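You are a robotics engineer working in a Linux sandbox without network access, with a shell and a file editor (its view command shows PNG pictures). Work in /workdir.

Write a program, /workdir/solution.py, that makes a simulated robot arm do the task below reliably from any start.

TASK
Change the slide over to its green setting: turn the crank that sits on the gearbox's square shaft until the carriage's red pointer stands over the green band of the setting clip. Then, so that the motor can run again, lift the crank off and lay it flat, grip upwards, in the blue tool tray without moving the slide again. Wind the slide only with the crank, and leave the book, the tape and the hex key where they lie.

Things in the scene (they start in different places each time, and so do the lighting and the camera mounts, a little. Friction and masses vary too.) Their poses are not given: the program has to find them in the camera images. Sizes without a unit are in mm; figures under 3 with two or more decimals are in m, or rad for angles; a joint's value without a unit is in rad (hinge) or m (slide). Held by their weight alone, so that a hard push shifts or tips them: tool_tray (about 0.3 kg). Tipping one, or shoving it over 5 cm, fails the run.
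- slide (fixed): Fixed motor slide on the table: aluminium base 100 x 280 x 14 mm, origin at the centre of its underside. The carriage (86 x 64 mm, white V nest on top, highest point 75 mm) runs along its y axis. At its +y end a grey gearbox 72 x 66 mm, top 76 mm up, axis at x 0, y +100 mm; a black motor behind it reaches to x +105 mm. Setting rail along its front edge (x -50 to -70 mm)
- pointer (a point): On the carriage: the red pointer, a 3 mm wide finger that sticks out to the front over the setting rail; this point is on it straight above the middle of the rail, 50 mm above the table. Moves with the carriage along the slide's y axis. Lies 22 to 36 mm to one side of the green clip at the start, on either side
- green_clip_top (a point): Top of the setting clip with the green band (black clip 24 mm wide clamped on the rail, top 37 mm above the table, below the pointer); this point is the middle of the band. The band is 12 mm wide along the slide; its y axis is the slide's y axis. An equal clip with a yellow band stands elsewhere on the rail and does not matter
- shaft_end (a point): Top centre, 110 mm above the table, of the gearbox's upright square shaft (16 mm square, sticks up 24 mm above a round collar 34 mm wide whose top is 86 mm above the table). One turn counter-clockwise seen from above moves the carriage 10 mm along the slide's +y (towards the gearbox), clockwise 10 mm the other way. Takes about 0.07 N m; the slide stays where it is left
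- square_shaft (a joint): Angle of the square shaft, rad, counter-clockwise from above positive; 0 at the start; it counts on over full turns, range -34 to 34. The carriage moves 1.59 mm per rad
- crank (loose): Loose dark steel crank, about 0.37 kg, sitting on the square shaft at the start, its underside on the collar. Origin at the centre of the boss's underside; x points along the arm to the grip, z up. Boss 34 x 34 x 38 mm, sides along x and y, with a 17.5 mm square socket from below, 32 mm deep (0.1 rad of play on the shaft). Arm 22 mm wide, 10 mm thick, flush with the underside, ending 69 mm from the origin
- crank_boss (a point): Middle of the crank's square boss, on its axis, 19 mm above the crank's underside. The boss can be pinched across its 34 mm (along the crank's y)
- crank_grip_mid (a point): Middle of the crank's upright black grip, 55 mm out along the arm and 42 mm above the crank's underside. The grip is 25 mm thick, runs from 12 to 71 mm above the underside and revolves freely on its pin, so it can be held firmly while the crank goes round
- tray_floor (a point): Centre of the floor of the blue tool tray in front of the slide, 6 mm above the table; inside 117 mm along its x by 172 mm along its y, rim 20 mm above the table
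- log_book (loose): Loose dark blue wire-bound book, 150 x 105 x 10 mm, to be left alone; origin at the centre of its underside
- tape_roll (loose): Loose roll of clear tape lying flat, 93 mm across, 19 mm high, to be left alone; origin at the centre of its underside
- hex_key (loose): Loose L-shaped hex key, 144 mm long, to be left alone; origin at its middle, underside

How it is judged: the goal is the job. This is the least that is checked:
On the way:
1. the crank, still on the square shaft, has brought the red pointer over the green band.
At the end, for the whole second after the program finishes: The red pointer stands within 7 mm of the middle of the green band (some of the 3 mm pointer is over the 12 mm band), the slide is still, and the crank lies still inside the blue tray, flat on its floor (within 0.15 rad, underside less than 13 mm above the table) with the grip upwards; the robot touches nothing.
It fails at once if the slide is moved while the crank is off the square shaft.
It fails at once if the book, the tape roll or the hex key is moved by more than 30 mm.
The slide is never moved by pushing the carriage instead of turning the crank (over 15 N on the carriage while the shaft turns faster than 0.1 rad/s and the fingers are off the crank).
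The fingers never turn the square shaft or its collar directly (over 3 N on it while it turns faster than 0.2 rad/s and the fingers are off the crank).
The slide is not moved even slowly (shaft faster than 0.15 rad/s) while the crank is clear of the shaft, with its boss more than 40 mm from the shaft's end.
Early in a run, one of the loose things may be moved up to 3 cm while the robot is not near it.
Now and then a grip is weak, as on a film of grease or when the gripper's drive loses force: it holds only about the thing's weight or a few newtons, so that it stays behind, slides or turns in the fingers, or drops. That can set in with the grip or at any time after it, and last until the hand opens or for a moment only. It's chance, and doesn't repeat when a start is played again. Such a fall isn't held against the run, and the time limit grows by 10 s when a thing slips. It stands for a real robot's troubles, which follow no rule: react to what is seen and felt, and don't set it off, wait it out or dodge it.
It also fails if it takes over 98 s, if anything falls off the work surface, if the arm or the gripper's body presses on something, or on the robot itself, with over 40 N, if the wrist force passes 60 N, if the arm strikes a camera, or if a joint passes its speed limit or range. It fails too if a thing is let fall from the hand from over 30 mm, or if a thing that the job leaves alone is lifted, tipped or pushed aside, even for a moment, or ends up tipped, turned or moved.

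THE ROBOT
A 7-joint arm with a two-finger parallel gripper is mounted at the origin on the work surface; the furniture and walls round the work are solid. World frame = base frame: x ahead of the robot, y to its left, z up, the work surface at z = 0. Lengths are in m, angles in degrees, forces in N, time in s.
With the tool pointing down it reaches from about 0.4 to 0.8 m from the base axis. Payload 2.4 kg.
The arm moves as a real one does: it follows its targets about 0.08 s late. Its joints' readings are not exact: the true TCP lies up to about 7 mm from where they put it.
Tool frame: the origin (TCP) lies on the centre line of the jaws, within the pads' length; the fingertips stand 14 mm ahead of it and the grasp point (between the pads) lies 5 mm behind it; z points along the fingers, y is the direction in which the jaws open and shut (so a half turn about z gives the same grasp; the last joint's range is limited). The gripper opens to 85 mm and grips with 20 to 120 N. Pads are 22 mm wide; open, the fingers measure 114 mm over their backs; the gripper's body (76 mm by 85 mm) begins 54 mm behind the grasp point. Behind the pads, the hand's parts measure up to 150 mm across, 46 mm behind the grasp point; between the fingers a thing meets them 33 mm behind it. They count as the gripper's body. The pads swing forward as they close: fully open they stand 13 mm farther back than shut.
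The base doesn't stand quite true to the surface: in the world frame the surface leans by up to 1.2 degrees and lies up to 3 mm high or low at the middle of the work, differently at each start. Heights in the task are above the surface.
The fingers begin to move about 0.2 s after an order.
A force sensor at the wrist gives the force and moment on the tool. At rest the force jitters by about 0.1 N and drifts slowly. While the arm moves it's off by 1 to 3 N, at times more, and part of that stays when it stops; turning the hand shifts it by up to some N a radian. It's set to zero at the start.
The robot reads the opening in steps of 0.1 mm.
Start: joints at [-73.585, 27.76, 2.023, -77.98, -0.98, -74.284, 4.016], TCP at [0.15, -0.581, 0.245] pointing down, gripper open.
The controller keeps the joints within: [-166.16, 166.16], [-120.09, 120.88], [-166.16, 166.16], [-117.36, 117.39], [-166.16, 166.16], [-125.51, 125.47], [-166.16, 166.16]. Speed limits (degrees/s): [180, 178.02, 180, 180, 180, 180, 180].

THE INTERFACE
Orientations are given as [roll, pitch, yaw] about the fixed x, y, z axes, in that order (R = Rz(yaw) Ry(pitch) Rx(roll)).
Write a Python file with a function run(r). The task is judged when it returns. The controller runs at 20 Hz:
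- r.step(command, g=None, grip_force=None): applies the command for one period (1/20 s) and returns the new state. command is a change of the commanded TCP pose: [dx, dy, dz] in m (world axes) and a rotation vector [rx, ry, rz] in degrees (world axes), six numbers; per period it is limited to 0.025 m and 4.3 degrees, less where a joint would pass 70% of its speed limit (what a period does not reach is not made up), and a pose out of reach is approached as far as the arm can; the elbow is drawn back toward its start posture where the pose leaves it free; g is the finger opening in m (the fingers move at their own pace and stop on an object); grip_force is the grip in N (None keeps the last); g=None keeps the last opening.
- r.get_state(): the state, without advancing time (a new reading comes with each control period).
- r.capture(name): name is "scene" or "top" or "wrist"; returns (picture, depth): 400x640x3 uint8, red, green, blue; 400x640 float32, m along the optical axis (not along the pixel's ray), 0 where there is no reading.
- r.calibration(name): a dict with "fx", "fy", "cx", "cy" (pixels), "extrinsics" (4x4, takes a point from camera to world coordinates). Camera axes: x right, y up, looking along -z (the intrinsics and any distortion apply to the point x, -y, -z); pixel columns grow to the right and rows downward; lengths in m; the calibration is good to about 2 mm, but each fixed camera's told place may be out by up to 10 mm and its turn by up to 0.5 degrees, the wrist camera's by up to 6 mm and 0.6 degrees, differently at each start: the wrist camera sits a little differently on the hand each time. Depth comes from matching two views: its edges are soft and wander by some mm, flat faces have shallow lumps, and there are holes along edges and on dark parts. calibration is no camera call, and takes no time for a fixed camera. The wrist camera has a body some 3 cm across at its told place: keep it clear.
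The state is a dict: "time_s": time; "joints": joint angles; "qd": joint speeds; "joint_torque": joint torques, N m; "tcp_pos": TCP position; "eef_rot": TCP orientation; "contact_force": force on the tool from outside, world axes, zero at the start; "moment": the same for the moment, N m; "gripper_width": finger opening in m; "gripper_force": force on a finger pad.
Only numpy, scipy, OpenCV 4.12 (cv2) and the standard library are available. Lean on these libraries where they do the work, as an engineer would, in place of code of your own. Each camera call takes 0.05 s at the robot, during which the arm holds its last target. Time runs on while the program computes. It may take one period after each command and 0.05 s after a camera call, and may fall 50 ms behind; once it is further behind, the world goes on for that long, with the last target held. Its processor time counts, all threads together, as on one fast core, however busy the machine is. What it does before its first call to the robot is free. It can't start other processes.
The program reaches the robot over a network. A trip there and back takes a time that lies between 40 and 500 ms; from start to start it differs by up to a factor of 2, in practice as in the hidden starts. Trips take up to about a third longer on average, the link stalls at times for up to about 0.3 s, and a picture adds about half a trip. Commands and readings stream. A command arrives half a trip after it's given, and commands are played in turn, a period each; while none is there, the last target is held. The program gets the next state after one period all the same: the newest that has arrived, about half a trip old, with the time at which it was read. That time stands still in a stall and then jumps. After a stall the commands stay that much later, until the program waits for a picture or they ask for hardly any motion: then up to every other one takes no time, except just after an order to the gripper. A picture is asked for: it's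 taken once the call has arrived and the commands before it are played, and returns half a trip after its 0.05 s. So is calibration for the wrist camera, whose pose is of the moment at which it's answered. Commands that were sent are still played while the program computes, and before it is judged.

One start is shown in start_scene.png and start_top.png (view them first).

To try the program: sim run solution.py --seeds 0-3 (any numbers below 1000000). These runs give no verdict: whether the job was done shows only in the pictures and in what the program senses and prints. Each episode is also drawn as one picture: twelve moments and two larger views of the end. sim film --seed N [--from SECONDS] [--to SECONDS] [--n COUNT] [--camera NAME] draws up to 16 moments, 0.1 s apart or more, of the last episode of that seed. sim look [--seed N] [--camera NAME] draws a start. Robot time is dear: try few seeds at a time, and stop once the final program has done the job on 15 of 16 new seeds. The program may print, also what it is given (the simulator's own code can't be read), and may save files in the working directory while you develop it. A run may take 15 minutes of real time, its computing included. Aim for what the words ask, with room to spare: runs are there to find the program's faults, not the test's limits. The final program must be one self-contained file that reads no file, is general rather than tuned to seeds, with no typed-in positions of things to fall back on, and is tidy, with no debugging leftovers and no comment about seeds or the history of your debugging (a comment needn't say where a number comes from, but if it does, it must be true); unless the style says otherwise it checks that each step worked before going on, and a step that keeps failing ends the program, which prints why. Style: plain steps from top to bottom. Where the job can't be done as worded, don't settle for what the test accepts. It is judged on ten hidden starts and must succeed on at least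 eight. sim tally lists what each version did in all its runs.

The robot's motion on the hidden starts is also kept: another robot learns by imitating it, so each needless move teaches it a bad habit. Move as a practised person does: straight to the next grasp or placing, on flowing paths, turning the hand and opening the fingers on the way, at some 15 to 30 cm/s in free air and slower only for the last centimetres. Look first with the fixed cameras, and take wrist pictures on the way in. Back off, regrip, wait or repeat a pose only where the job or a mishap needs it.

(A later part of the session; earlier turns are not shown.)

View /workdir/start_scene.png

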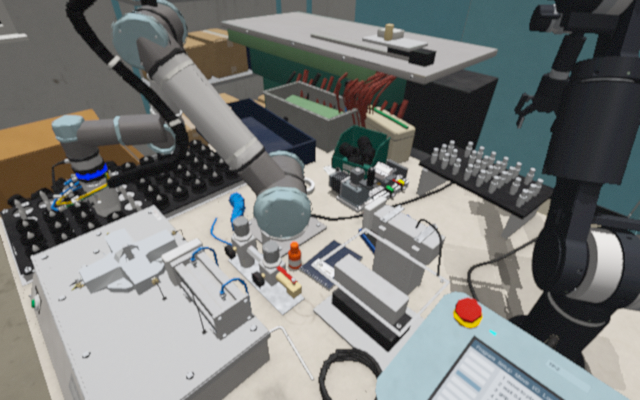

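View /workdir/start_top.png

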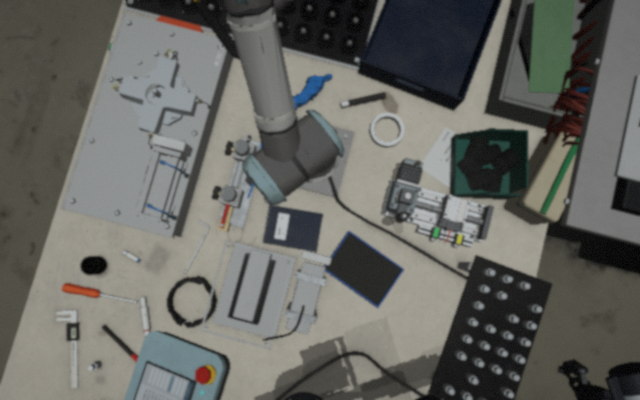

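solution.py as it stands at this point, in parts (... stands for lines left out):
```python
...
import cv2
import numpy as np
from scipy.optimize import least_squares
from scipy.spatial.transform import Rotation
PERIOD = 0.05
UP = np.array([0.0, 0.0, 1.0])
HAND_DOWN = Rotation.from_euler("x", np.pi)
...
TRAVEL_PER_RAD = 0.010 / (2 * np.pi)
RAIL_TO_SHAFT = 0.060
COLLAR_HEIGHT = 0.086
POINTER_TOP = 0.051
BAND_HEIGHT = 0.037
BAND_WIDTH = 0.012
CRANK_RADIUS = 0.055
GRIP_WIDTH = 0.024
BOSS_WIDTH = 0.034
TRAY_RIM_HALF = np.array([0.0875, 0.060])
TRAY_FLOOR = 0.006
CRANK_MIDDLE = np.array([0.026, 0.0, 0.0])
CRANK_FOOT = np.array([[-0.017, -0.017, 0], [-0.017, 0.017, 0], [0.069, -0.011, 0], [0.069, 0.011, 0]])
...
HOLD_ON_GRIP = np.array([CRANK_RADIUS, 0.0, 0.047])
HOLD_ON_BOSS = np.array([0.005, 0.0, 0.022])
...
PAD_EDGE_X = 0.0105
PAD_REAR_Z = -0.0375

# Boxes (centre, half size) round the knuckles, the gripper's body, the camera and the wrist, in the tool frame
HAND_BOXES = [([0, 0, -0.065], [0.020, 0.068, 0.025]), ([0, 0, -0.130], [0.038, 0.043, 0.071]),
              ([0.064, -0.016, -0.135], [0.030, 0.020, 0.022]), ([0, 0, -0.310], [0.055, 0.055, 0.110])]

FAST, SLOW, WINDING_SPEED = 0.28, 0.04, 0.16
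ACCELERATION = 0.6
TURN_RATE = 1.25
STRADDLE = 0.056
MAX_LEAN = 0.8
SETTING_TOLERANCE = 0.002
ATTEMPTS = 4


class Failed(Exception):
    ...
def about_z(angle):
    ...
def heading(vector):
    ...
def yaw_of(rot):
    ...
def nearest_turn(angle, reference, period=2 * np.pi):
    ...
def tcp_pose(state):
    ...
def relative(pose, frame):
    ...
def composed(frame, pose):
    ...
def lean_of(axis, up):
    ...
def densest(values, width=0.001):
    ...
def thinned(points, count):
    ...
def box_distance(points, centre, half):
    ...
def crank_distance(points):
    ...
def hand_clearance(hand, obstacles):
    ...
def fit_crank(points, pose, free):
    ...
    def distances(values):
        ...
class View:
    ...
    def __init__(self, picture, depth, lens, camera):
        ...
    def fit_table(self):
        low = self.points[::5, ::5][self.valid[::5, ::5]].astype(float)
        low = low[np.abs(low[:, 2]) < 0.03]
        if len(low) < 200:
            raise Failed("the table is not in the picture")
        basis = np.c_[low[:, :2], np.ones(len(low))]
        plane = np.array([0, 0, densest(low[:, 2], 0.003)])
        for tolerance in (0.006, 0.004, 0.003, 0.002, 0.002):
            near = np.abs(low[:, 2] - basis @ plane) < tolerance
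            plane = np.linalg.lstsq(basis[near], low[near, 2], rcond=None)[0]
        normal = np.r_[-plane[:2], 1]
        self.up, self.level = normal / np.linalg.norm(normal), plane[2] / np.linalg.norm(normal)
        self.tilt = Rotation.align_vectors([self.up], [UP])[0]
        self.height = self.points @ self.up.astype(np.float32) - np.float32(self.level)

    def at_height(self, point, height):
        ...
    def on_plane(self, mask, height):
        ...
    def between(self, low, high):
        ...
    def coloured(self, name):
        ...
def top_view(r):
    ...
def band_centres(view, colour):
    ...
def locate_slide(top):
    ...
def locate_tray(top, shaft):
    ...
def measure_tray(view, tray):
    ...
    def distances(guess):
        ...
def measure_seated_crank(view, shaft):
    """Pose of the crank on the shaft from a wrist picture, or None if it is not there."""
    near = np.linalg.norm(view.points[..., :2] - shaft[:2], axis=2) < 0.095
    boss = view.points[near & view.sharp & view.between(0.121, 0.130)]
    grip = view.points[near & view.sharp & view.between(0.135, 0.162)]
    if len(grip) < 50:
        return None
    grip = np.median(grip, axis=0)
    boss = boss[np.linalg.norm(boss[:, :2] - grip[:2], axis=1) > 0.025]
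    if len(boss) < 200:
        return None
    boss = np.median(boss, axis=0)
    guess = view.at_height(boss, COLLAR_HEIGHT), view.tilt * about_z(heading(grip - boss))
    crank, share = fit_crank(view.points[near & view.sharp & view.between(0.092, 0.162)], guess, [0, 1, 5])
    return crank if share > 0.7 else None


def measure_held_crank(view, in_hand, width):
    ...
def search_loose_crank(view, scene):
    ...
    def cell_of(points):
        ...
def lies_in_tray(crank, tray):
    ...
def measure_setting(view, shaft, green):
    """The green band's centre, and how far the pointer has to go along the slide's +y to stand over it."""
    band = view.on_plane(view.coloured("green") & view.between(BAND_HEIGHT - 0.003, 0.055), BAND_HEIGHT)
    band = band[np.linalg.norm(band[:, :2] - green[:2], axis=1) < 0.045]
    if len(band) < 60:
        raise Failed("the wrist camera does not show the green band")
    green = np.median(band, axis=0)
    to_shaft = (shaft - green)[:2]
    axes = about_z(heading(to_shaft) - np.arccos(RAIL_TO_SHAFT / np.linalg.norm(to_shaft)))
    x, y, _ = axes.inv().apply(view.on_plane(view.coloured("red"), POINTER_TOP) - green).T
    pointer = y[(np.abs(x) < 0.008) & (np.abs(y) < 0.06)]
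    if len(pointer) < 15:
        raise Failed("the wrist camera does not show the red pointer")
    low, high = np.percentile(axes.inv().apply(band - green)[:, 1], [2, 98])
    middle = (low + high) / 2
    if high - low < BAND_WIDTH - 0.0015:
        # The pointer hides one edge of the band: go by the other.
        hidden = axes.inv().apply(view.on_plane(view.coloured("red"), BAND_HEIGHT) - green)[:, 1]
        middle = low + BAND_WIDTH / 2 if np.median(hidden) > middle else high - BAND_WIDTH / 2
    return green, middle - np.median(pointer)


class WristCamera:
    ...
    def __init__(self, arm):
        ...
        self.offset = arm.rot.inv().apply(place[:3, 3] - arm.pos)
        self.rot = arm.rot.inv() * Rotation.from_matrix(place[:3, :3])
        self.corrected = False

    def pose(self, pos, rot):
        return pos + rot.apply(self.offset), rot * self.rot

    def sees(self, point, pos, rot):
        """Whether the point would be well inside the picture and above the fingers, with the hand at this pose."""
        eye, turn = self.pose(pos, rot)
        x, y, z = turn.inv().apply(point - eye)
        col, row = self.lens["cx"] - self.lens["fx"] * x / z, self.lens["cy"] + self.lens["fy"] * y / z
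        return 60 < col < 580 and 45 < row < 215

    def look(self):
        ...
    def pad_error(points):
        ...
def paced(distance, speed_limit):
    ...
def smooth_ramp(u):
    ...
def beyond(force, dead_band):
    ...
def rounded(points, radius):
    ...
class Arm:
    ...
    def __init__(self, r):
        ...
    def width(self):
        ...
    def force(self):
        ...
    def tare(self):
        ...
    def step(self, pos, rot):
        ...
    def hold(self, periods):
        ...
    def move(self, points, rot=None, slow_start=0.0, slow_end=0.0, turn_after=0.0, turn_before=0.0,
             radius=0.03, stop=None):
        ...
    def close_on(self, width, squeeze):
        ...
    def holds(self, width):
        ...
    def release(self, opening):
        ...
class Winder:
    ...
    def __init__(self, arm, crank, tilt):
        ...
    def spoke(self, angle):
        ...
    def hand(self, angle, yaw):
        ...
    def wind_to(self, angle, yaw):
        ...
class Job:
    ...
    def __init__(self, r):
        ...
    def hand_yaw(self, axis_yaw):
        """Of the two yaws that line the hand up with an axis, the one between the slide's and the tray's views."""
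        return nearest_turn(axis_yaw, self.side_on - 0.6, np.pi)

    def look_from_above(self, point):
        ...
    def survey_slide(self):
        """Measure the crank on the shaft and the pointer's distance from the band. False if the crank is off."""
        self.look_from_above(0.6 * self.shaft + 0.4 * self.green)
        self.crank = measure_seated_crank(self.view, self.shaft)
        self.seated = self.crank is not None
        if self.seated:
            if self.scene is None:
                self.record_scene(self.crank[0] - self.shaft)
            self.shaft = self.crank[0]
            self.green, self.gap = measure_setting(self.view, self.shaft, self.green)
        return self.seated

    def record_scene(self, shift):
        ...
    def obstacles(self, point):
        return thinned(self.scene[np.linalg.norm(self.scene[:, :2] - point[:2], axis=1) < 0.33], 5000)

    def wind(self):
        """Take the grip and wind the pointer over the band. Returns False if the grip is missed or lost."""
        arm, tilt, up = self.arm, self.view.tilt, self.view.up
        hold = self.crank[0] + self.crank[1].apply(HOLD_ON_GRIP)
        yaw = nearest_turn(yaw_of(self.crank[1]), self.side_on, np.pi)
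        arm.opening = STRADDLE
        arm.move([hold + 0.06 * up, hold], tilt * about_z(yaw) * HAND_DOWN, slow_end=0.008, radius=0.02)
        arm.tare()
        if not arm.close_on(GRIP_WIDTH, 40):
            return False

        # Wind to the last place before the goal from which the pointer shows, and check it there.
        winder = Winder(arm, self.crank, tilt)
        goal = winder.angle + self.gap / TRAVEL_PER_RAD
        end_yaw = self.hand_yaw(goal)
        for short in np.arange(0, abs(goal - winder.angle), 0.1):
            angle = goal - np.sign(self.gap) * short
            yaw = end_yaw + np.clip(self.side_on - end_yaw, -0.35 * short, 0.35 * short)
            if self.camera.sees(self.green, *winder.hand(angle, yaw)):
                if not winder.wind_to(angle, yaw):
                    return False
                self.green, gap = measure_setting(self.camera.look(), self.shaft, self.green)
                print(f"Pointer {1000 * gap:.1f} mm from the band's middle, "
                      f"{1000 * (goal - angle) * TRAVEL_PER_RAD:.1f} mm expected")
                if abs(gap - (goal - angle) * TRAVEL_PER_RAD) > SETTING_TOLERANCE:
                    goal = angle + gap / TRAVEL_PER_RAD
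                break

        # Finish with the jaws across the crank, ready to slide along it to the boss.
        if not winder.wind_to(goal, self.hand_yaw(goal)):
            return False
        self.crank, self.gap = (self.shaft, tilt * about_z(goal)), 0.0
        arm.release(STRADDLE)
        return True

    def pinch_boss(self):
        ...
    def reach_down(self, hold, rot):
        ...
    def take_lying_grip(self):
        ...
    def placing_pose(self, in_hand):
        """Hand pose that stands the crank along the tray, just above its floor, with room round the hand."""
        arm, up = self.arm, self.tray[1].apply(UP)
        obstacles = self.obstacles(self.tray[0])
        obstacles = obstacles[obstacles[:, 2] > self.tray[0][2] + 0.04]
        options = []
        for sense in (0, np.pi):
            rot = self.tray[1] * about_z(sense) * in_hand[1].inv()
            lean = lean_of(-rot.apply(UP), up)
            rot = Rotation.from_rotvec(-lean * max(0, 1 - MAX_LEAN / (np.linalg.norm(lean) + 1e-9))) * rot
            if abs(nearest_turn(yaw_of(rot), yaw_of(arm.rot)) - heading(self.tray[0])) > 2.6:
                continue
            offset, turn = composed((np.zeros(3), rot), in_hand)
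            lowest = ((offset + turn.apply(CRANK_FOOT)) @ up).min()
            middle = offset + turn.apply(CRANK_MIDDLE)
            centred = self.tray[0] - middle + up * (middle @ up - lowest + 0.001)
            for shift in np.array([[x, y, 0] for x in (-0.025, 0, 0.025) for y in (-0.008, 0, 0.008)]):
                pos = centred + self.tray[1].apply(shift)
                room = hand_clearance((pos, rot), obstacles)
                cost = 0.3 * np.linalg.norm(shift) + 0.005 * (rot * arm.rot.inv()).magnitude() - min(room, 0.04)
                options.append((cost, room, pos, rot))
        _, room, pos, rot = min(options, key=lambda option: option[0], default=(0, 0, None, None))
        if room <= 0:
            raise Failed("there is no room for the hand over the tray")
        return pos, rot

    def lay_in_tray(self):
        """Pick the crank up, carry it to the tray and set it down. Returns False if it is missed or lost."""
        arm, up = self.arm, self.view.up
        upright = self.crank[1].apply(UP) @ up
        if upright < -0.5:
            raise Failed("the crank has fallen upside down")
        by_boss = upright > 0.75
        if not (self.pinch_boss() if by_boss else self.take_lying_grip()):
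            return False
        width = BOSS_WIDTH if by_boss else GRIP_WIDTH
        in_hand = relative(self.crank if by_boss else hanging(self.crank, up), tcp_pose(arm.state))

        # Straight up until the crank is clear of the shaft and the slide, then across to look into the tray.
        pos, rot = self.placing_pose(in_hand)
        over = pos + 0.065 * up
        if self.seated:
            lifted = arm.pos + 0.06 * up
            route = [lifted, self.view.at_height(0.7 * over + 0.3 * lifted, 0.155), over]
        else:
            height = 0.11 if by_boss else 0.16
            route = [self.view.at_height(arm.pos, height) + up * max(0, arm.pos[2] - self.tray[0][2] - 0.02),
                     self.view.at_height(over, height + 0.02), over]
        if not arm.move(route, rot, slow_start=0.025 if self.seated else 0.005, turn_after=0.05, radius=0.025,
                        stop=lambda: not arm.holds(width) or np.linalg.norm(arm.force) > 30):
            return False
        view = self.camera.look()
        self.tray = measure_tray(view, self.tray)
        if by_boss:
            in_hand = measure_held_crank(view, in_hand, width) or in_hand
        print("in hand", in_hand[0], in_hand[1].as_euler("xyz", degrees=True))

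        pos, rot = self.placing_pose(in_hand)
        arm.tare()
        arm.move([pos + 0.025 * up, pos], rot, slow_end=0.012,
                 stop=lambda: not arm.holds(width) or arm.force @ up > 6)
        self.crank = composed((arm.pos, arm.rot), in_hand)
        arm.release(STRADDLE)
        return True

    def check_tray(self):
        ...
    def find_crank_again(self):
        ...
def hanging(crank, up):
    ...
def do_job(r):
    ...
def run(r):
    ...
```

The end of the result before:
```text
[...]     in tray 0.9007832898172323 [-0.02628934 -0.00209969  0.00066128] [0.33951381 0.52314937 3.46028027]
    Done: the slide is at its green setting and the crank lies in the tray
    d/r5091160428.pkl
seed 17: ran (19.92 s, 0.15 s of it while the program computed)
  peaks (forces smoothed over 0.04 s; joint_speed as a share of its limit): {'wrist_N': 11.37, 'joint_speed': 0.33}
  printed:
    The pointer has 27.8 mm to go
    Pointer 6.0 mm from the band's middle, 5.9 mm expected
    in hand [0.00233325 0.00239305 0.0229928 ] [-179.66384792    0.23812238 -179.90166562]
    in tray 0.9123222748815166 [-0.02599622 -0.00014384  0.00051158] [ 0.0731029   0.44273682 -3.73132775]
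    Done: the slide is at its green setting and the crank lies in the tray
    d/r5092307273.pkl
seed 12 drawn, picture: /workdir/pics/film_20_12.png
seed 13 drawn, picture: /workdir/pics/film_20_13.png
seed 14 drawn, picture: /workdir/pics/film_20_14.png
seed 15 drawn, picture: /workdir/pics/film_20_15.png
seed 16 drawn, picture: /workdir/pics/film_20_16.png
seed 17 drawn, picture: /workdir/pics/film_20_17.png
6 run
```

```bash
cd /workdir; cat > pv.py <<'E'
import pickle,sys,numpy as np,cv2
rows=[]
for f in sys.argv[1:]:
    d=pickle.load(open(f,'rb'))
    ims=[]
    for n,(im,dep),s,k in d['pics'][1:]:
        im=im[...,::-1].copy()
        if n=='top':im=cv2.resize(im[170:320,320:560],(640,400),interpolation=cv2.INTER_CUBIC)
        cv2.putText(im,'%.1f'%s['time_s'],(5,20),0,.7,(255,0,255),2);ims.append(cv2.resize(im,(400,250),interpolation=cv2.INTER_AREA))
    while len(ims)%5:ims.append(ims[0]*0)
    rows+=[np.hstack(ims[i:i+5]) for i in range(0,len(ims),5)]
cv2.imwrite('z.png',np.vstack(rows))
E
python3 pv.py d/r50*.pkl
```

View /workdir/z.png

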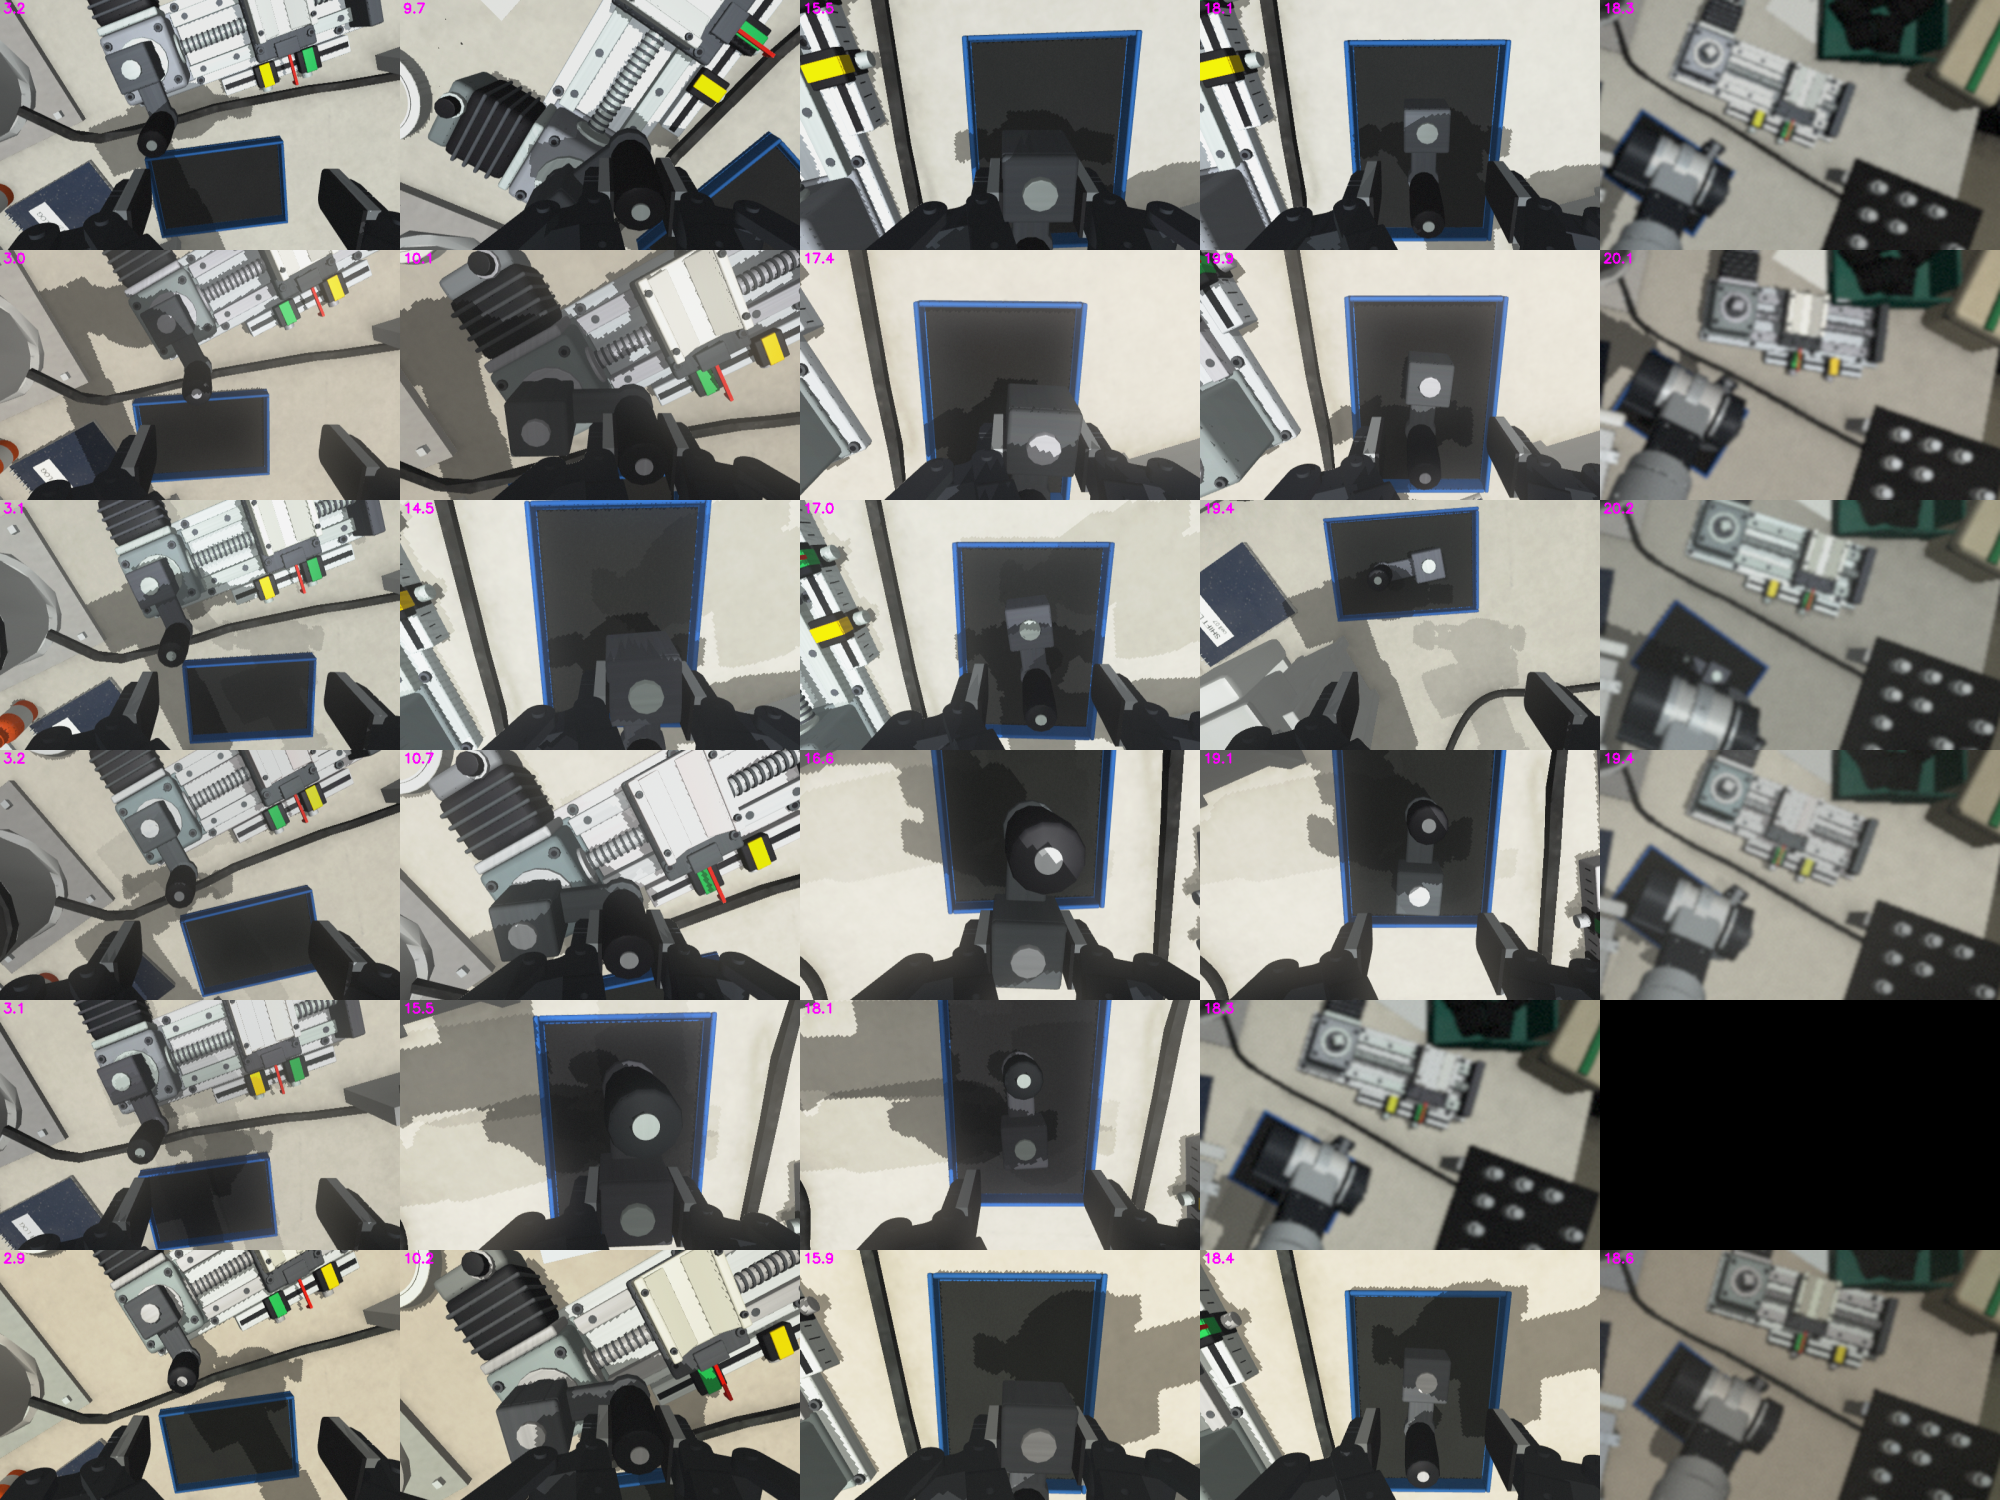

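```bash
cd /workdir; cat > edl.py <<'E'
s=open('solution.py').read()
def rep(a,b):
    global s
    assert s.count(a)==1,(s.count(a),a)
    s=s.replace(a,b)
def save(): open('solution.py','w').write(s)
E
cat > ed.py <<'E'
exec(open('edl.py').read())
rep('''        low = self.points[::5, ::5][self.valid[::5, ::5]].astype(float)
        low = low[np.abs(low[:, 2]) < 0.03]
        if len(low) < 200:
            raise Failed("the table is not in the picture")
''','''        """Fit a plane to the low, light pixels: the tray's floor and the book are low too, but dark."""
        points, light = self.points[::5, ::5], self.hsv[::5, ::5, 2]
        low = self.valid[::5, ::5] & (np.abs(points[..., 2]) < 0.03)
        if low.sum() < 300:
            raise Failed("the table is not in the picture")
        low = points[low & (light >= 0.55 * np.percentile(light[low], 85))].astype(float)
''')
rep('''    def sees(self, point, pos, rot):
        """Whether the point would be well inside the picture and above the fingers, with the hand at this pose."""
''','''    def margin(self, point, pos, rot):
        """By how many pixels the point would be inside the picture and above the fingers, at this hand pose."""
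''')
rep("return 60 < col < 580 and 45 < row < 215","return min(col, 640 - col, row, 260 - row)")
rep('''        """Of the two yaws that line the hand up with an axis, the one between the slide's and the tray's views."""
        return nearest_turn(axis_yaw, self.side_on - 0.6, np.pi)
''','''        """Of the two yaws that line the hand up with an axis, the one that turns the camera clockwise of the arm."""
        return nearest_turn(axis_yaw, heading(self.shaft) - 0.95, np.pi)
''')
rep('''        return thinned(self.scene[np.linalg.norm(self.scene[:, :2] - point[:2], axis=1) < 0.33], 5000)
''','''        """Points on what stands round the point, taken as solid from its top down."""
        tops = thinned(self.scene[np.linalg.norm(self.scene[:, :2] - point[:2], axis=1) < 0.3], 4000)
        solid = np.vstack([tops - UP * depth for depth in np.arange(0, 0.3, 0.035)])
        return solid[solid[:, 2] > self.tray[0][2] + 0.02]
''')
rep('''        obstacles = obstacles[obstacles[:, 2] > self.tray[0][2] + 0.04]
''','')
a=s.index("        for short in np.arange(0, abs(goal");b=s.index("        # Finish with the jaws")
s=s[:a]+'''        shorts = np.arange(0, min(abs(goal - winder.angle), 3 * np.pi), 0.15)
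        angles = goal - np.sign(self.gap) * shorts
        yaws = end_yaw + np.clip(self.side_on - 0.55 - end_yaw, -0.4 * shorts, 0.4 * shorts)
        margins = [min(45, self.camera.margin(self.green, *winder.hand(*stop))) for stop in zip(angles, yaws)]
        angle, yaw = angles[np.argmax(margins)], yaws[np.argmax(margins)]
        if not winder.wind_to(angle, yaw):
            return False
        setting = measure_setting(self.camera.look(), self.shaft, self.green)
        if setting is None:
            return False
        gap, expected = setting[1], (goal - angle) * TRAVEL_PER_RAD
        print(f"The pointer has {1000 * gap:.1f} mm to go ({1000 * expected:.1f} mm by the count of turns)")
        if abs(gap - expected) > SETTING_TOLERANCE:
            goal = angle + gap / TRAVEL_PER_RAD

'''+s[b:]
rep('''        raise Failed("the wrist camera does not show the green band")''','''        return None''')
rep('''        raise Failed("the wrist camera does not show the red pointer")''','''        return None''')
rep('''    """The green band's centre, and how far the pointer has to go along the slide's +y to stand over it."""''','''    """The green band's centre and the pointer's way to it along the slide's +y, or None if either is not seen."""''')
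rep('''            self.green, self.gap = measure_setting(self.view, self.shaft, self.green)
''','''            setting = measure_setting(self.view, self.shaft, self.green)
            if setting is None:
                raise Failed("the wrist camera does not show the pointer and the green band")
            self.green, self.gap = setting
''')
rep('''        over = pos + 0.065 * up
''','''        over = self.tray[0] + about_z(yaw_of(rot)).apply([0.03, 0, 0]) + 0.09 * up if by_boss else pos + 0.07 * up
''')
rep("min(room, 0.04)","min(room, 0.05)")
rep("TURN_RATE = 1.25","TURN_RATE = 1.35")
save()
E
python3 ed.py; cat > gs.py <<'E'
import pickle,sys,numpy as np
for f in sys.argv[1:]:
    d=pickle.load(open(f,'rb'));L=d['log'];o=[]
    i=0
    while i<len(L):
        if L[i][1]==0:
            j=i
            while j<len(L) and L[j][1]==0:j+=1
            seg=[l[3] for l in L[i+14:j]]
            if seg:o.append('[%.1f-%.1f gf %.0f..%.0f w %.1f..%.1f F %.0f]'%(seg[0]['time_s'],seg[-1]['time_s'],min(s['gripper_force'] for s in seg),max(s['gripper_force'] for s in seg),1e3*min(s['gripper_width'] for s in seg),1e3*max(s['gripper_width'] for s in seg),max(np.linalg.norm(s['contact_force']) for s in seg)))
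            i=j
        i+=1
    J=np.array([l[3]['joints'] for l in L]);C=np.array([l[0] for l in L])
    print(f,*o,'j7 %.0f..%.0f'%(J[:,6].min(),J[:,6].max()),'j4 %.0f'%J[:,3].min(),'rot %.2f'%np.linalg.norm(C[:,3:],axis=1).max())
E
python3 gs.py d/r*.pkl; cat solution.py harness.txt > dev.py; sim run dev.py --seeds 13,16,18-21
```

```text
d/r4839474422.pkl [5.1-12.0 gf 39..40 w 23.6..23.6 F 8] [14.1-17.5 gf 79..80 w 32.9..32.9 F 12] j7 -4..94 j4 -113 rot 3.45
d/r4842452402.pkl [4.9-13.4 gf 39..40 w 23.5..23.6 F 9] [15.3-19.3 gf 77..78 w 33.3..33.3 F 6] j7 -8..103 j4 -109 rot 3.63
d/r5068698092.pkl [5.2-11.3 gf 39..40 w 23.5..23.6 F 10] [13.2-16.5 gf 78..87 w 32.8..33.2 F 10] j7 4..131 j4 -117 rot 2.86
d/r5069230036.pkl [4.9-12.3 gf 39..40 w 23.5..23.6 F 10] [14.3-18.4 gf 78..79 w 33.2..33.3 F 8] j7 -10..96 j4 -111 rot 3.63
d/r5071440038.pkl [5.1-10.0 gf 39..40 w 23.5..23.6 F 10] [12.0-15.5 gf 78..79 w 33.6..33.6 F 7] j7 4..104 j4 -115 rot 3.70
d/r5073243732.pkl [5.0-11.7 gf 39..40 w 23.5..23.6 F 8] [13.7-17.6 gf 78..79 w 33.1..33.2 F 8] j7 -78..35 j4 -117 rot 3.64
d/r5091160428.pkl [5.1-10.7 gf 39..40 w 23.6..23.6 F 8] [12.7-16.5 gf 78..79 w 33.2..33.3 F 6] j7 -87..17 j4 -116 rot 3.61
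d/r5092307273.pkl [4.8-11.8 gf 39..41 w 23.5..23.6 F 10] [13.8-16.9 gf 79..79 w 33.0..33.0 F 12] j7 -0..102 j4 -112 rot 3.50
seed 13: ran (19.15 s, 0.17 s of it while the program computed)
  peaks (forces smoothed over 0.04 s; joint_speed as a share of its limit): {'wrist_N': 9.63, 'joint_speed': 0.28}
  printed:
    The pointer has -21.8 mm to go
    The pointer has -3.6 mm to go (-3.3 mm by the count of turns)
    in hand [0.00491118 0.00071764 0.02298201] [-179.99148181   -0.27133279 -179.88416247]
    in tray 0.9127272727272727 [-0.02637923 -0.00115714  0.0004241 ] [0.16938002 0.53573895 6.96433404]
    Done: the slide is at its green setting and the crank lies in the tray
    d/r5216315216.pkl
seed 16: ran (20.35 s, 0.16 s of it while the program computed)
  peaks (forces smoothed over 0.04 s; joint_speed as a share of its limit): {'wrist_N': 9.97, 'joint_speed': 0.39}
  printed:
    The pointer has -24.5 mm to go
    The pointer has -6.1 mm to go (-6.0 mm by the count of turns)
    in hand [-0.00284394 -0.00023715  0.02210871] [-1.79999188e+02 -4.29528989e-01  6.55077732e-03]
    in tray 0.9045161290322581 [-0.02665254 -0.00163071  0.00085313] [0.0903874  0.61030188 3.35133821]
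    Done: the slide is at its green setting and the crank lies in the tray
    d/r5218000342.pkl
seed 18: ran (21.69 s, 0.17 s of it while the program computed)
  peaks (forces smoothed over 0.04 s; joint_speed as a share of its limit): {'wrist_N': 7.98, 'joint_speed': 0.38}
  printed:
    The pointer has 30.5 mm to go
    The pointer has 7.1 mm to go (6.9 mm by the count of turns)
    in hand [ 0.00572819 -0.00054358  0.02279435] [179.95899571  -0.28500266 179.99502975]
    in tray 0.9105793450881612 [-5.16330522e-02 -3.27919798e-05  6.22102065e-04] [ 0.08663245  0.61926637 -4.99655234]
    Done: the slide is at its green setting and the crank lies in the tray
    d/r5220362823.pkl
seed 19: ran (21.89 s, 0.17 s of it while the program computed)
  peaks (forces smoothed over 0.04 s; joint_speed as a share of its limit): {'wrist_N': 7.55, 'joint_speed': 0.37}
  printed:
    The pointer has 32.8 mm to go
    The pointer has -0.6 mm to go (0.0 mm by the count of turns)
    in hand [-0.00563459  0.00021992  0.02203718] [ 1.79993406e+02 -5.78113355e-01 -1.59706294e-02]
    in tray 0.9112271540469974 [ 0.00038955 -0.00980583  0.00075691] [ -0.5787084    0.51434413 174.8799067 ]
    Done: the slide is at its green setting and the crank lies in the tray
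    d/r5220839465.pkl
seed 20: ran (18.64 s, 0.16 s of it while the program computed)
  peaks (forces smoothed over 0.04 s; joint_speed as a share of its limit): {'wrist_N': 8.55, 'joint_speed': 0.32}
  printed:
    The pointer has 23.2 mm to go
    The pointer has 0.0 mm to go (0.0 mm by the count of turns)
    in hand [-0.00349737  0.00046758  0.02351992] [ 1.79959448e+02 -2.43577017e-01 -3.87618091e-02]
    in tray 0.9164490861618799 [ 2.65661150e-02  3.41650111e-04 -2.72846858e-05] [  0.58058642   0.75209546 179.64370437]
    Done: the slide is at its green setting and the crank lies in the tray
    d/r5237197674.pkl
seed 21: ran (4.84 s, 0.1 s of it while the program computed)
  peaks (forces smoothed over 0.04 s; joint_speed as a share of its limit): {'wrist_N': 1.29, 'joint_speed': 0.14}
  printed:
    Stopped: the wrist camera does not show the crank on the shaft
    d/r5225202525.pkl
seed 13 drawn, picture: /workdir/pics/film_26_13.png
seed 16 drawn, picture: /workdir/pics/film_26_16.png
seed 18 drawn, picture: /workdir/pics/film_26_18.png
seed 19 drawn, picture: /workdir/pics/film_26_19.png
seed 20 drawn, picture: /workdir/pics/film_26_20.png
seed 21 drawn, picture: /workdir/pics/film_26_21.png
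6 run
```

```bash
cd /workdir; python3 gs.py d/r52*.pkl; python3 pv.py d/r5225202525.pkl d/r5220839465.pkl d/r5216315216.pkl d/r5218000342.pkl; python3 - <<'E'
import pickle,glob,numpy as np
np.set_printoptions(precision=1,suppress=True,linewidth=220,floatmode='fixed')
for f in sorted(glob.glob('d/r5*.pkl')):
    d=pickle.load(open(f,'rb'));L=d['log'];J=np.array([l[3]['joints'] for l in L]);i=J[:,3].argmin();s=L[i][3]
    p=d['s0']['tcp_pos']+np.sum([l[0][:3] for l in L],0)
    print(f,s['time_s'],J[i],s['tcp_pos']*1e3,'r %.0f'%(1e3*np.hypot(*s['tcp_pos'][:2])),'end drift',(d['pics'][-1][2]['tcp_pos']-p)*1e3)
E
```

View /workdir/z.png

```text
d/r5216315216.pkl [5.1-10.8 gf 39..40 w 23.5..23.6 F 10] [12.7-16.1 gf 78..78 w 33.6..33.6 F 7] j7 4..103 j4 -114 rot 3.10
d/r5218000342.pkl [5.1-11.5 gf 39..40 w 23.6..23.6 F 11] [13.5-17.1 gf 78..78 w 33.3..33.3 F 6] j7 -87..46 j4 -116 rot 3.84
d/r5220362823.pkl [5.2-12.7 gf 39..40 w 23.6..23.6 F 8] [14.6-18.6 gf 78..78 w 33.5..33.5 F 7] j7 -14..98 j4 -115 rot 3.94
d/r5220839465.pkl [5.4-12.8 gf 39..40 w 23.6..23.6 F 8] [15.1-18.7 gf 77..77 w 33.4..33.4 F 4] j7 4..110 j4 -114 rot 3.78
d/r5225202525.pkl j7 4..37 j4 -91 rot 0.75
d/r5237197674.pkl [5.0-10.3 gf 39..40 w 23.5..23.5 F 8] [12.5-15.7 gf 82..82 w 32.8..32.8 F 9] j7 -3..101 j4 -114 rot 3.60
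d/r5068698092.pkl 16.275 [ -12.0   26.4   -8.6 -116.6    6.3  -36.7   97.9] [ 394.2 -173.2   42.5] r 431 end drift [-0.2  0.1  0.0]
d/r5069230036.pkl 17.3833 [   0.9   25.2  -22.1 -110.6   12.9  -46.5   95.8] [ 403.9 -160.3   95.5] r 435 end drift [-0.0  0.0  0.2]
d/r5071440038.pkl 15.6583 [ -10.1   28.7  -14.0 -115.5    9.8  -36.1   96.8] [ 385.1 -194.4   36.8] r 431 end drift [ 0.1 -0.3  0.4]
d/r5073243732.pkl 16.725 [ -20.3   19.3   -2.3 -116.7    1.3  -43.8  -75.4] [ 380.5 -192.3   90.5] r 426 end drift [-0.1 -0.3  0.3]
d/r5091160428.pkl 16.6583 [ -19.1   27.2   -4.3 -116.4    3.6  -36.6  -86.9] [ 387.9 -198.0   34.0] r 436 end drift [-0.1 -0.3  0.3]
d/r5092307273.pkl 17.1417 [ -16.2   30.8   -9.3 -112.2    9.2  -38.2   96.4] [ 401.3 -207.5   27.5] r 452 end drift [-0.2  0.0  0.0]
d/r5216315216.pkl 15.4167 [  -7.6   21.9  -14.1 -114.0    7.2  -44.9  101.9] [ 387.9 -173.8   93.7] r 425 end drift [-0.1 -0.3  0.3]
d/r5218000342.pkl 17.3583 [ -18.5   27.3   -4.8 -116.5    3.5  -36.6  -86.6] [ 386.5 -197.9   33.8] r 434 end drift [-0.1 -0.3  0.3]
d/r5220362823.pkl 18.9 [  -2.4   31.2  -20.1 -115.0   19.3  -36.4   93.5] [ 388.7 -161.9   27.8] r 421 end drift [-0.1 -0.2  0.3]
d/r5220839465.pkl 17.8333 [ -10.6   21.8  -10.9 -113.7    5.6  -45.0  103.3] [ 393.4 -178.7   92.9] r 432 end drift [-0.2 -0.3  0.3]
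d/r5225202525.pkl 1.9833 [-48.1  18.6   7.0 -91.2  -2.3 -70.3  22.2] [ 368.5 -385.8  245.0] r 534 end drift [-0.3 -1.0  0.6]
d/r5237197674.pkl 15.8333 [  -7.9   29.9  -11.7 -113.7    9.4  -36.5   98.6] [ 413.5 -166.3   32.1] r 446 end drift [-0.1 -0.2  0.3]
```

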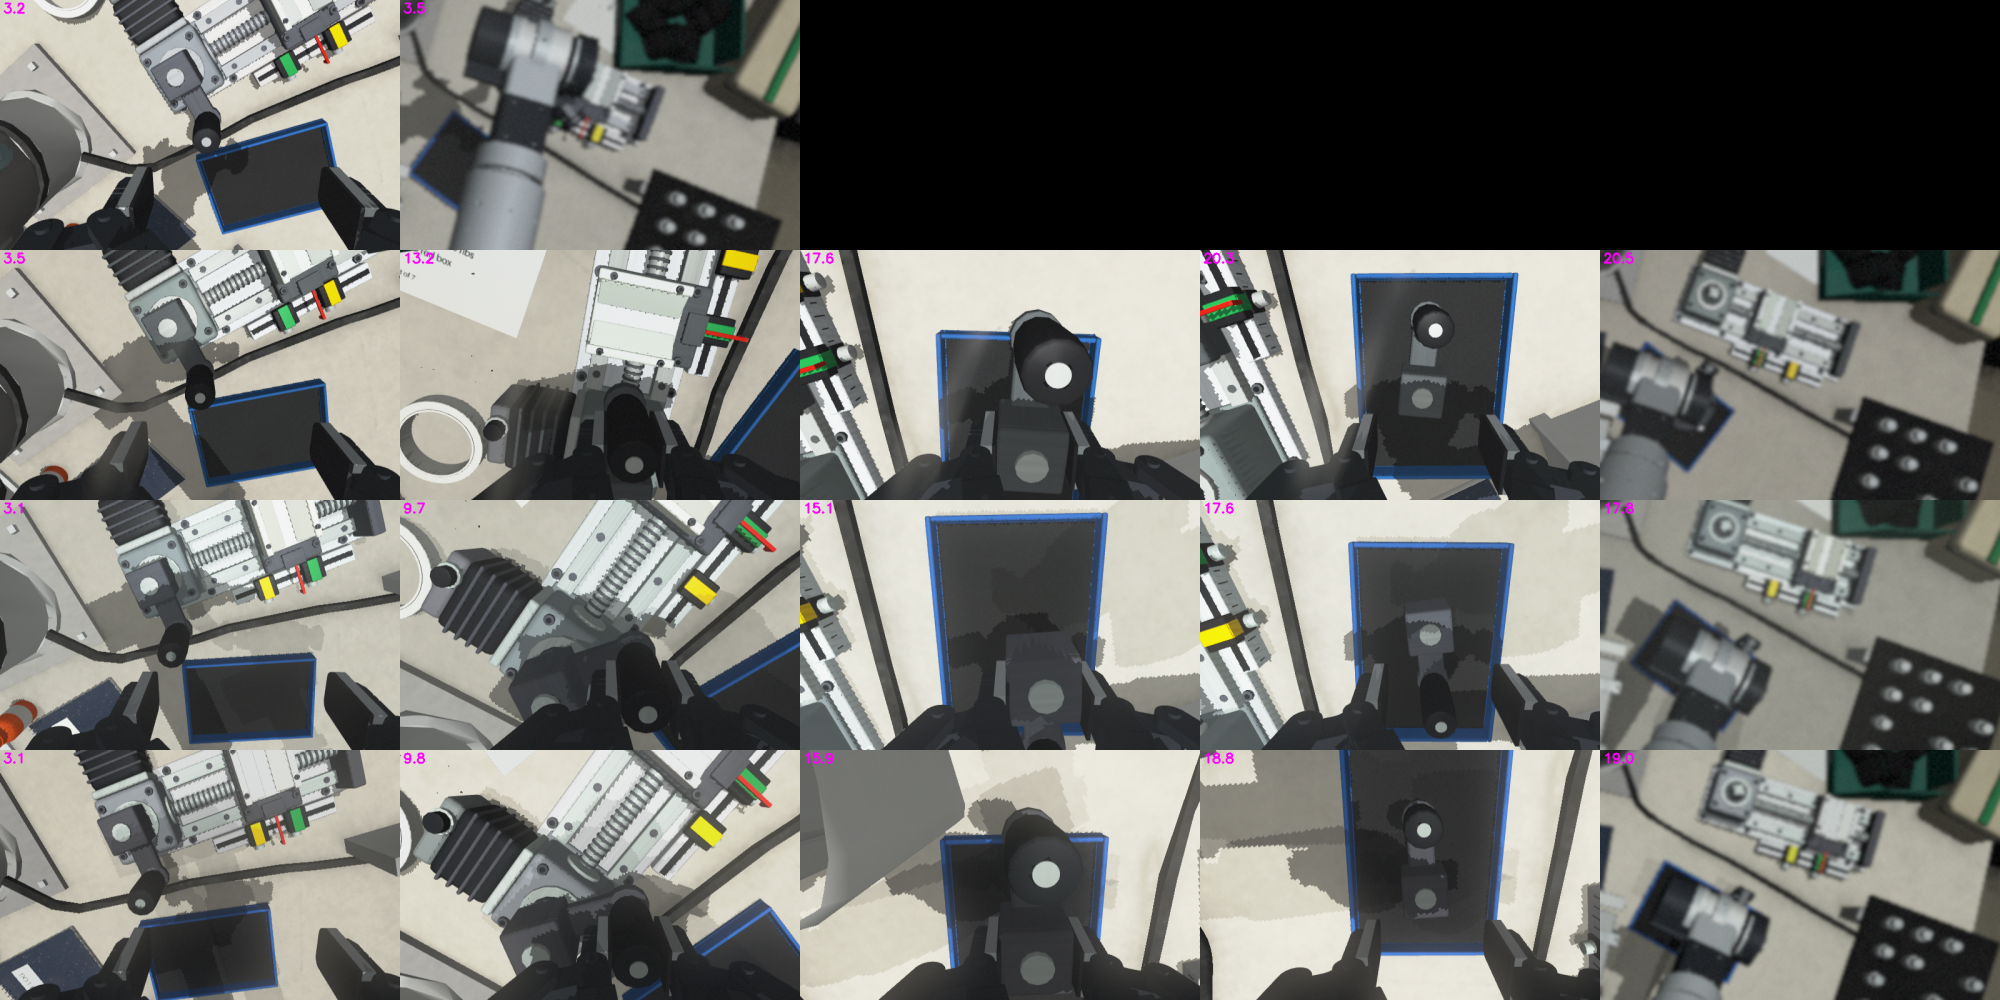

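```bash
cd /workdir; cat > off.py <<'E'
import pickle,sys,glob,numpy as np,solution as S
from scipy.spatial.transform import Rotation as Ro
np.set_printoptions(precision=4,suppress=True,linewidth=200)
class Fake:
    def __init__(s,f):s.d=pickle.load(open(f,'rb'));s.i=-1;s.st=s.d['s0']
    def get_state(s):return s.st
    def capture(s,n):
        s.i+=1;p=s.d['pics'][s.i];assert p[0]==n
        if n=='wrist':s.st=p[2]
        return p[1]
    def calibration(s,n):return s.d['cal'][n]
    def step(s,*a):return s.st
if __name__=='__main__':
  for f in sys.argv[1:]:
    j=S.Job(Fake(f));v=j.camera.look();c=S.measure_seated_crank(v,j.shaft)
    print(f,j.shaft,c and (c[0]-j.shaft)*1e3,'tilt',np.degrees(v.up[:2]),'h %.4f'%v.at_height(j.shaft,0)[2])
    for p in j.arm.r.d['pics'][2:]:
        if p[0]=='wrist':
            v=j.camera.look();print('      ',np.degrees(v.up[:2]),'h %.4f'%v.at_height(j.shaft,0)[2],'tray h %.4f'%v.at_height(j.tray[0],0)[2])
E
python3 off.py d/r52*.pkl
```

```text
d/r5216315216.pkl [ 0.6139 -0.2154  0.0905] [-7.5864  1.8026 -5.3987] tilt [ 0.8482 -0.3128] h -0.0010
       [ 1.0536 -0.3993] h -0.0016 tray h 0.0026
       [ 1.2389 -0.5962] h -0.0035 tray h 0.0015
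       [ 1.2531 -0.6233] h -0.0032 tray h 0.0019
d/r5218000342.pkl [ 0.5872 -0.2482  0.0943] [ 7.9372 13.8483 -4.1627] tilt [0.6222 0.0735] h 0.0042
       [ 0.589  -0.0575] h 0.0042 tray h 0.0062
       [0.4217 0.4491] h 0.0033 tray h 0.0041
       [0.2904 0.4601] h 0.0044 tray h 0.0048
d/r5220362823.pkl [ 0.5968 -0.2209  0.0788] [-0.5692 -0.6232  8.1168] tilt [-0.6922 -0.6123] h 0.0009
       [-0.792  -0.5381] h 0.0017 tray h -0.0001
       [-0.7844 -0.5673] h 0.0001 tray h -0.0017
       [-0.7627 -0.5855] h 0.0004 tray h -0.0013
d/r5220839465.pkl [ 0.6023 -0.2047  0.0786] [-3.9971 -6.8968  5.2243] tilt [-0.6499 -0.7178] h -0.0020
       [-0.4471 -0.4704] h -0.0023 tray h -0.0033
       [-0.2591 -0.648 ] h -0.0036 tray h -0.0038
       [-0.1936 -0.6479] h -0.0033 tray h -0.0033
d/r5225202525.pkl [ 0.614  -0.2253  0.0991] None tilt [ 0.2032 -0.2872] h 0.0083
d/r5237197674.pkl [ 0.5778 -0.2458  0.0988] [ 5.1529 16.3831 -8.044 ] tilt [-0.3526 -0.099 ] h 0.0047
       [-0.691  -0.0321] h 0.0047 tray h 0.0025
       [-0.8528  0.1714] h 0.0040 tray h 0.0011
       [-0.8525  0.1585] h 0.0040 tray h 0.0011
```

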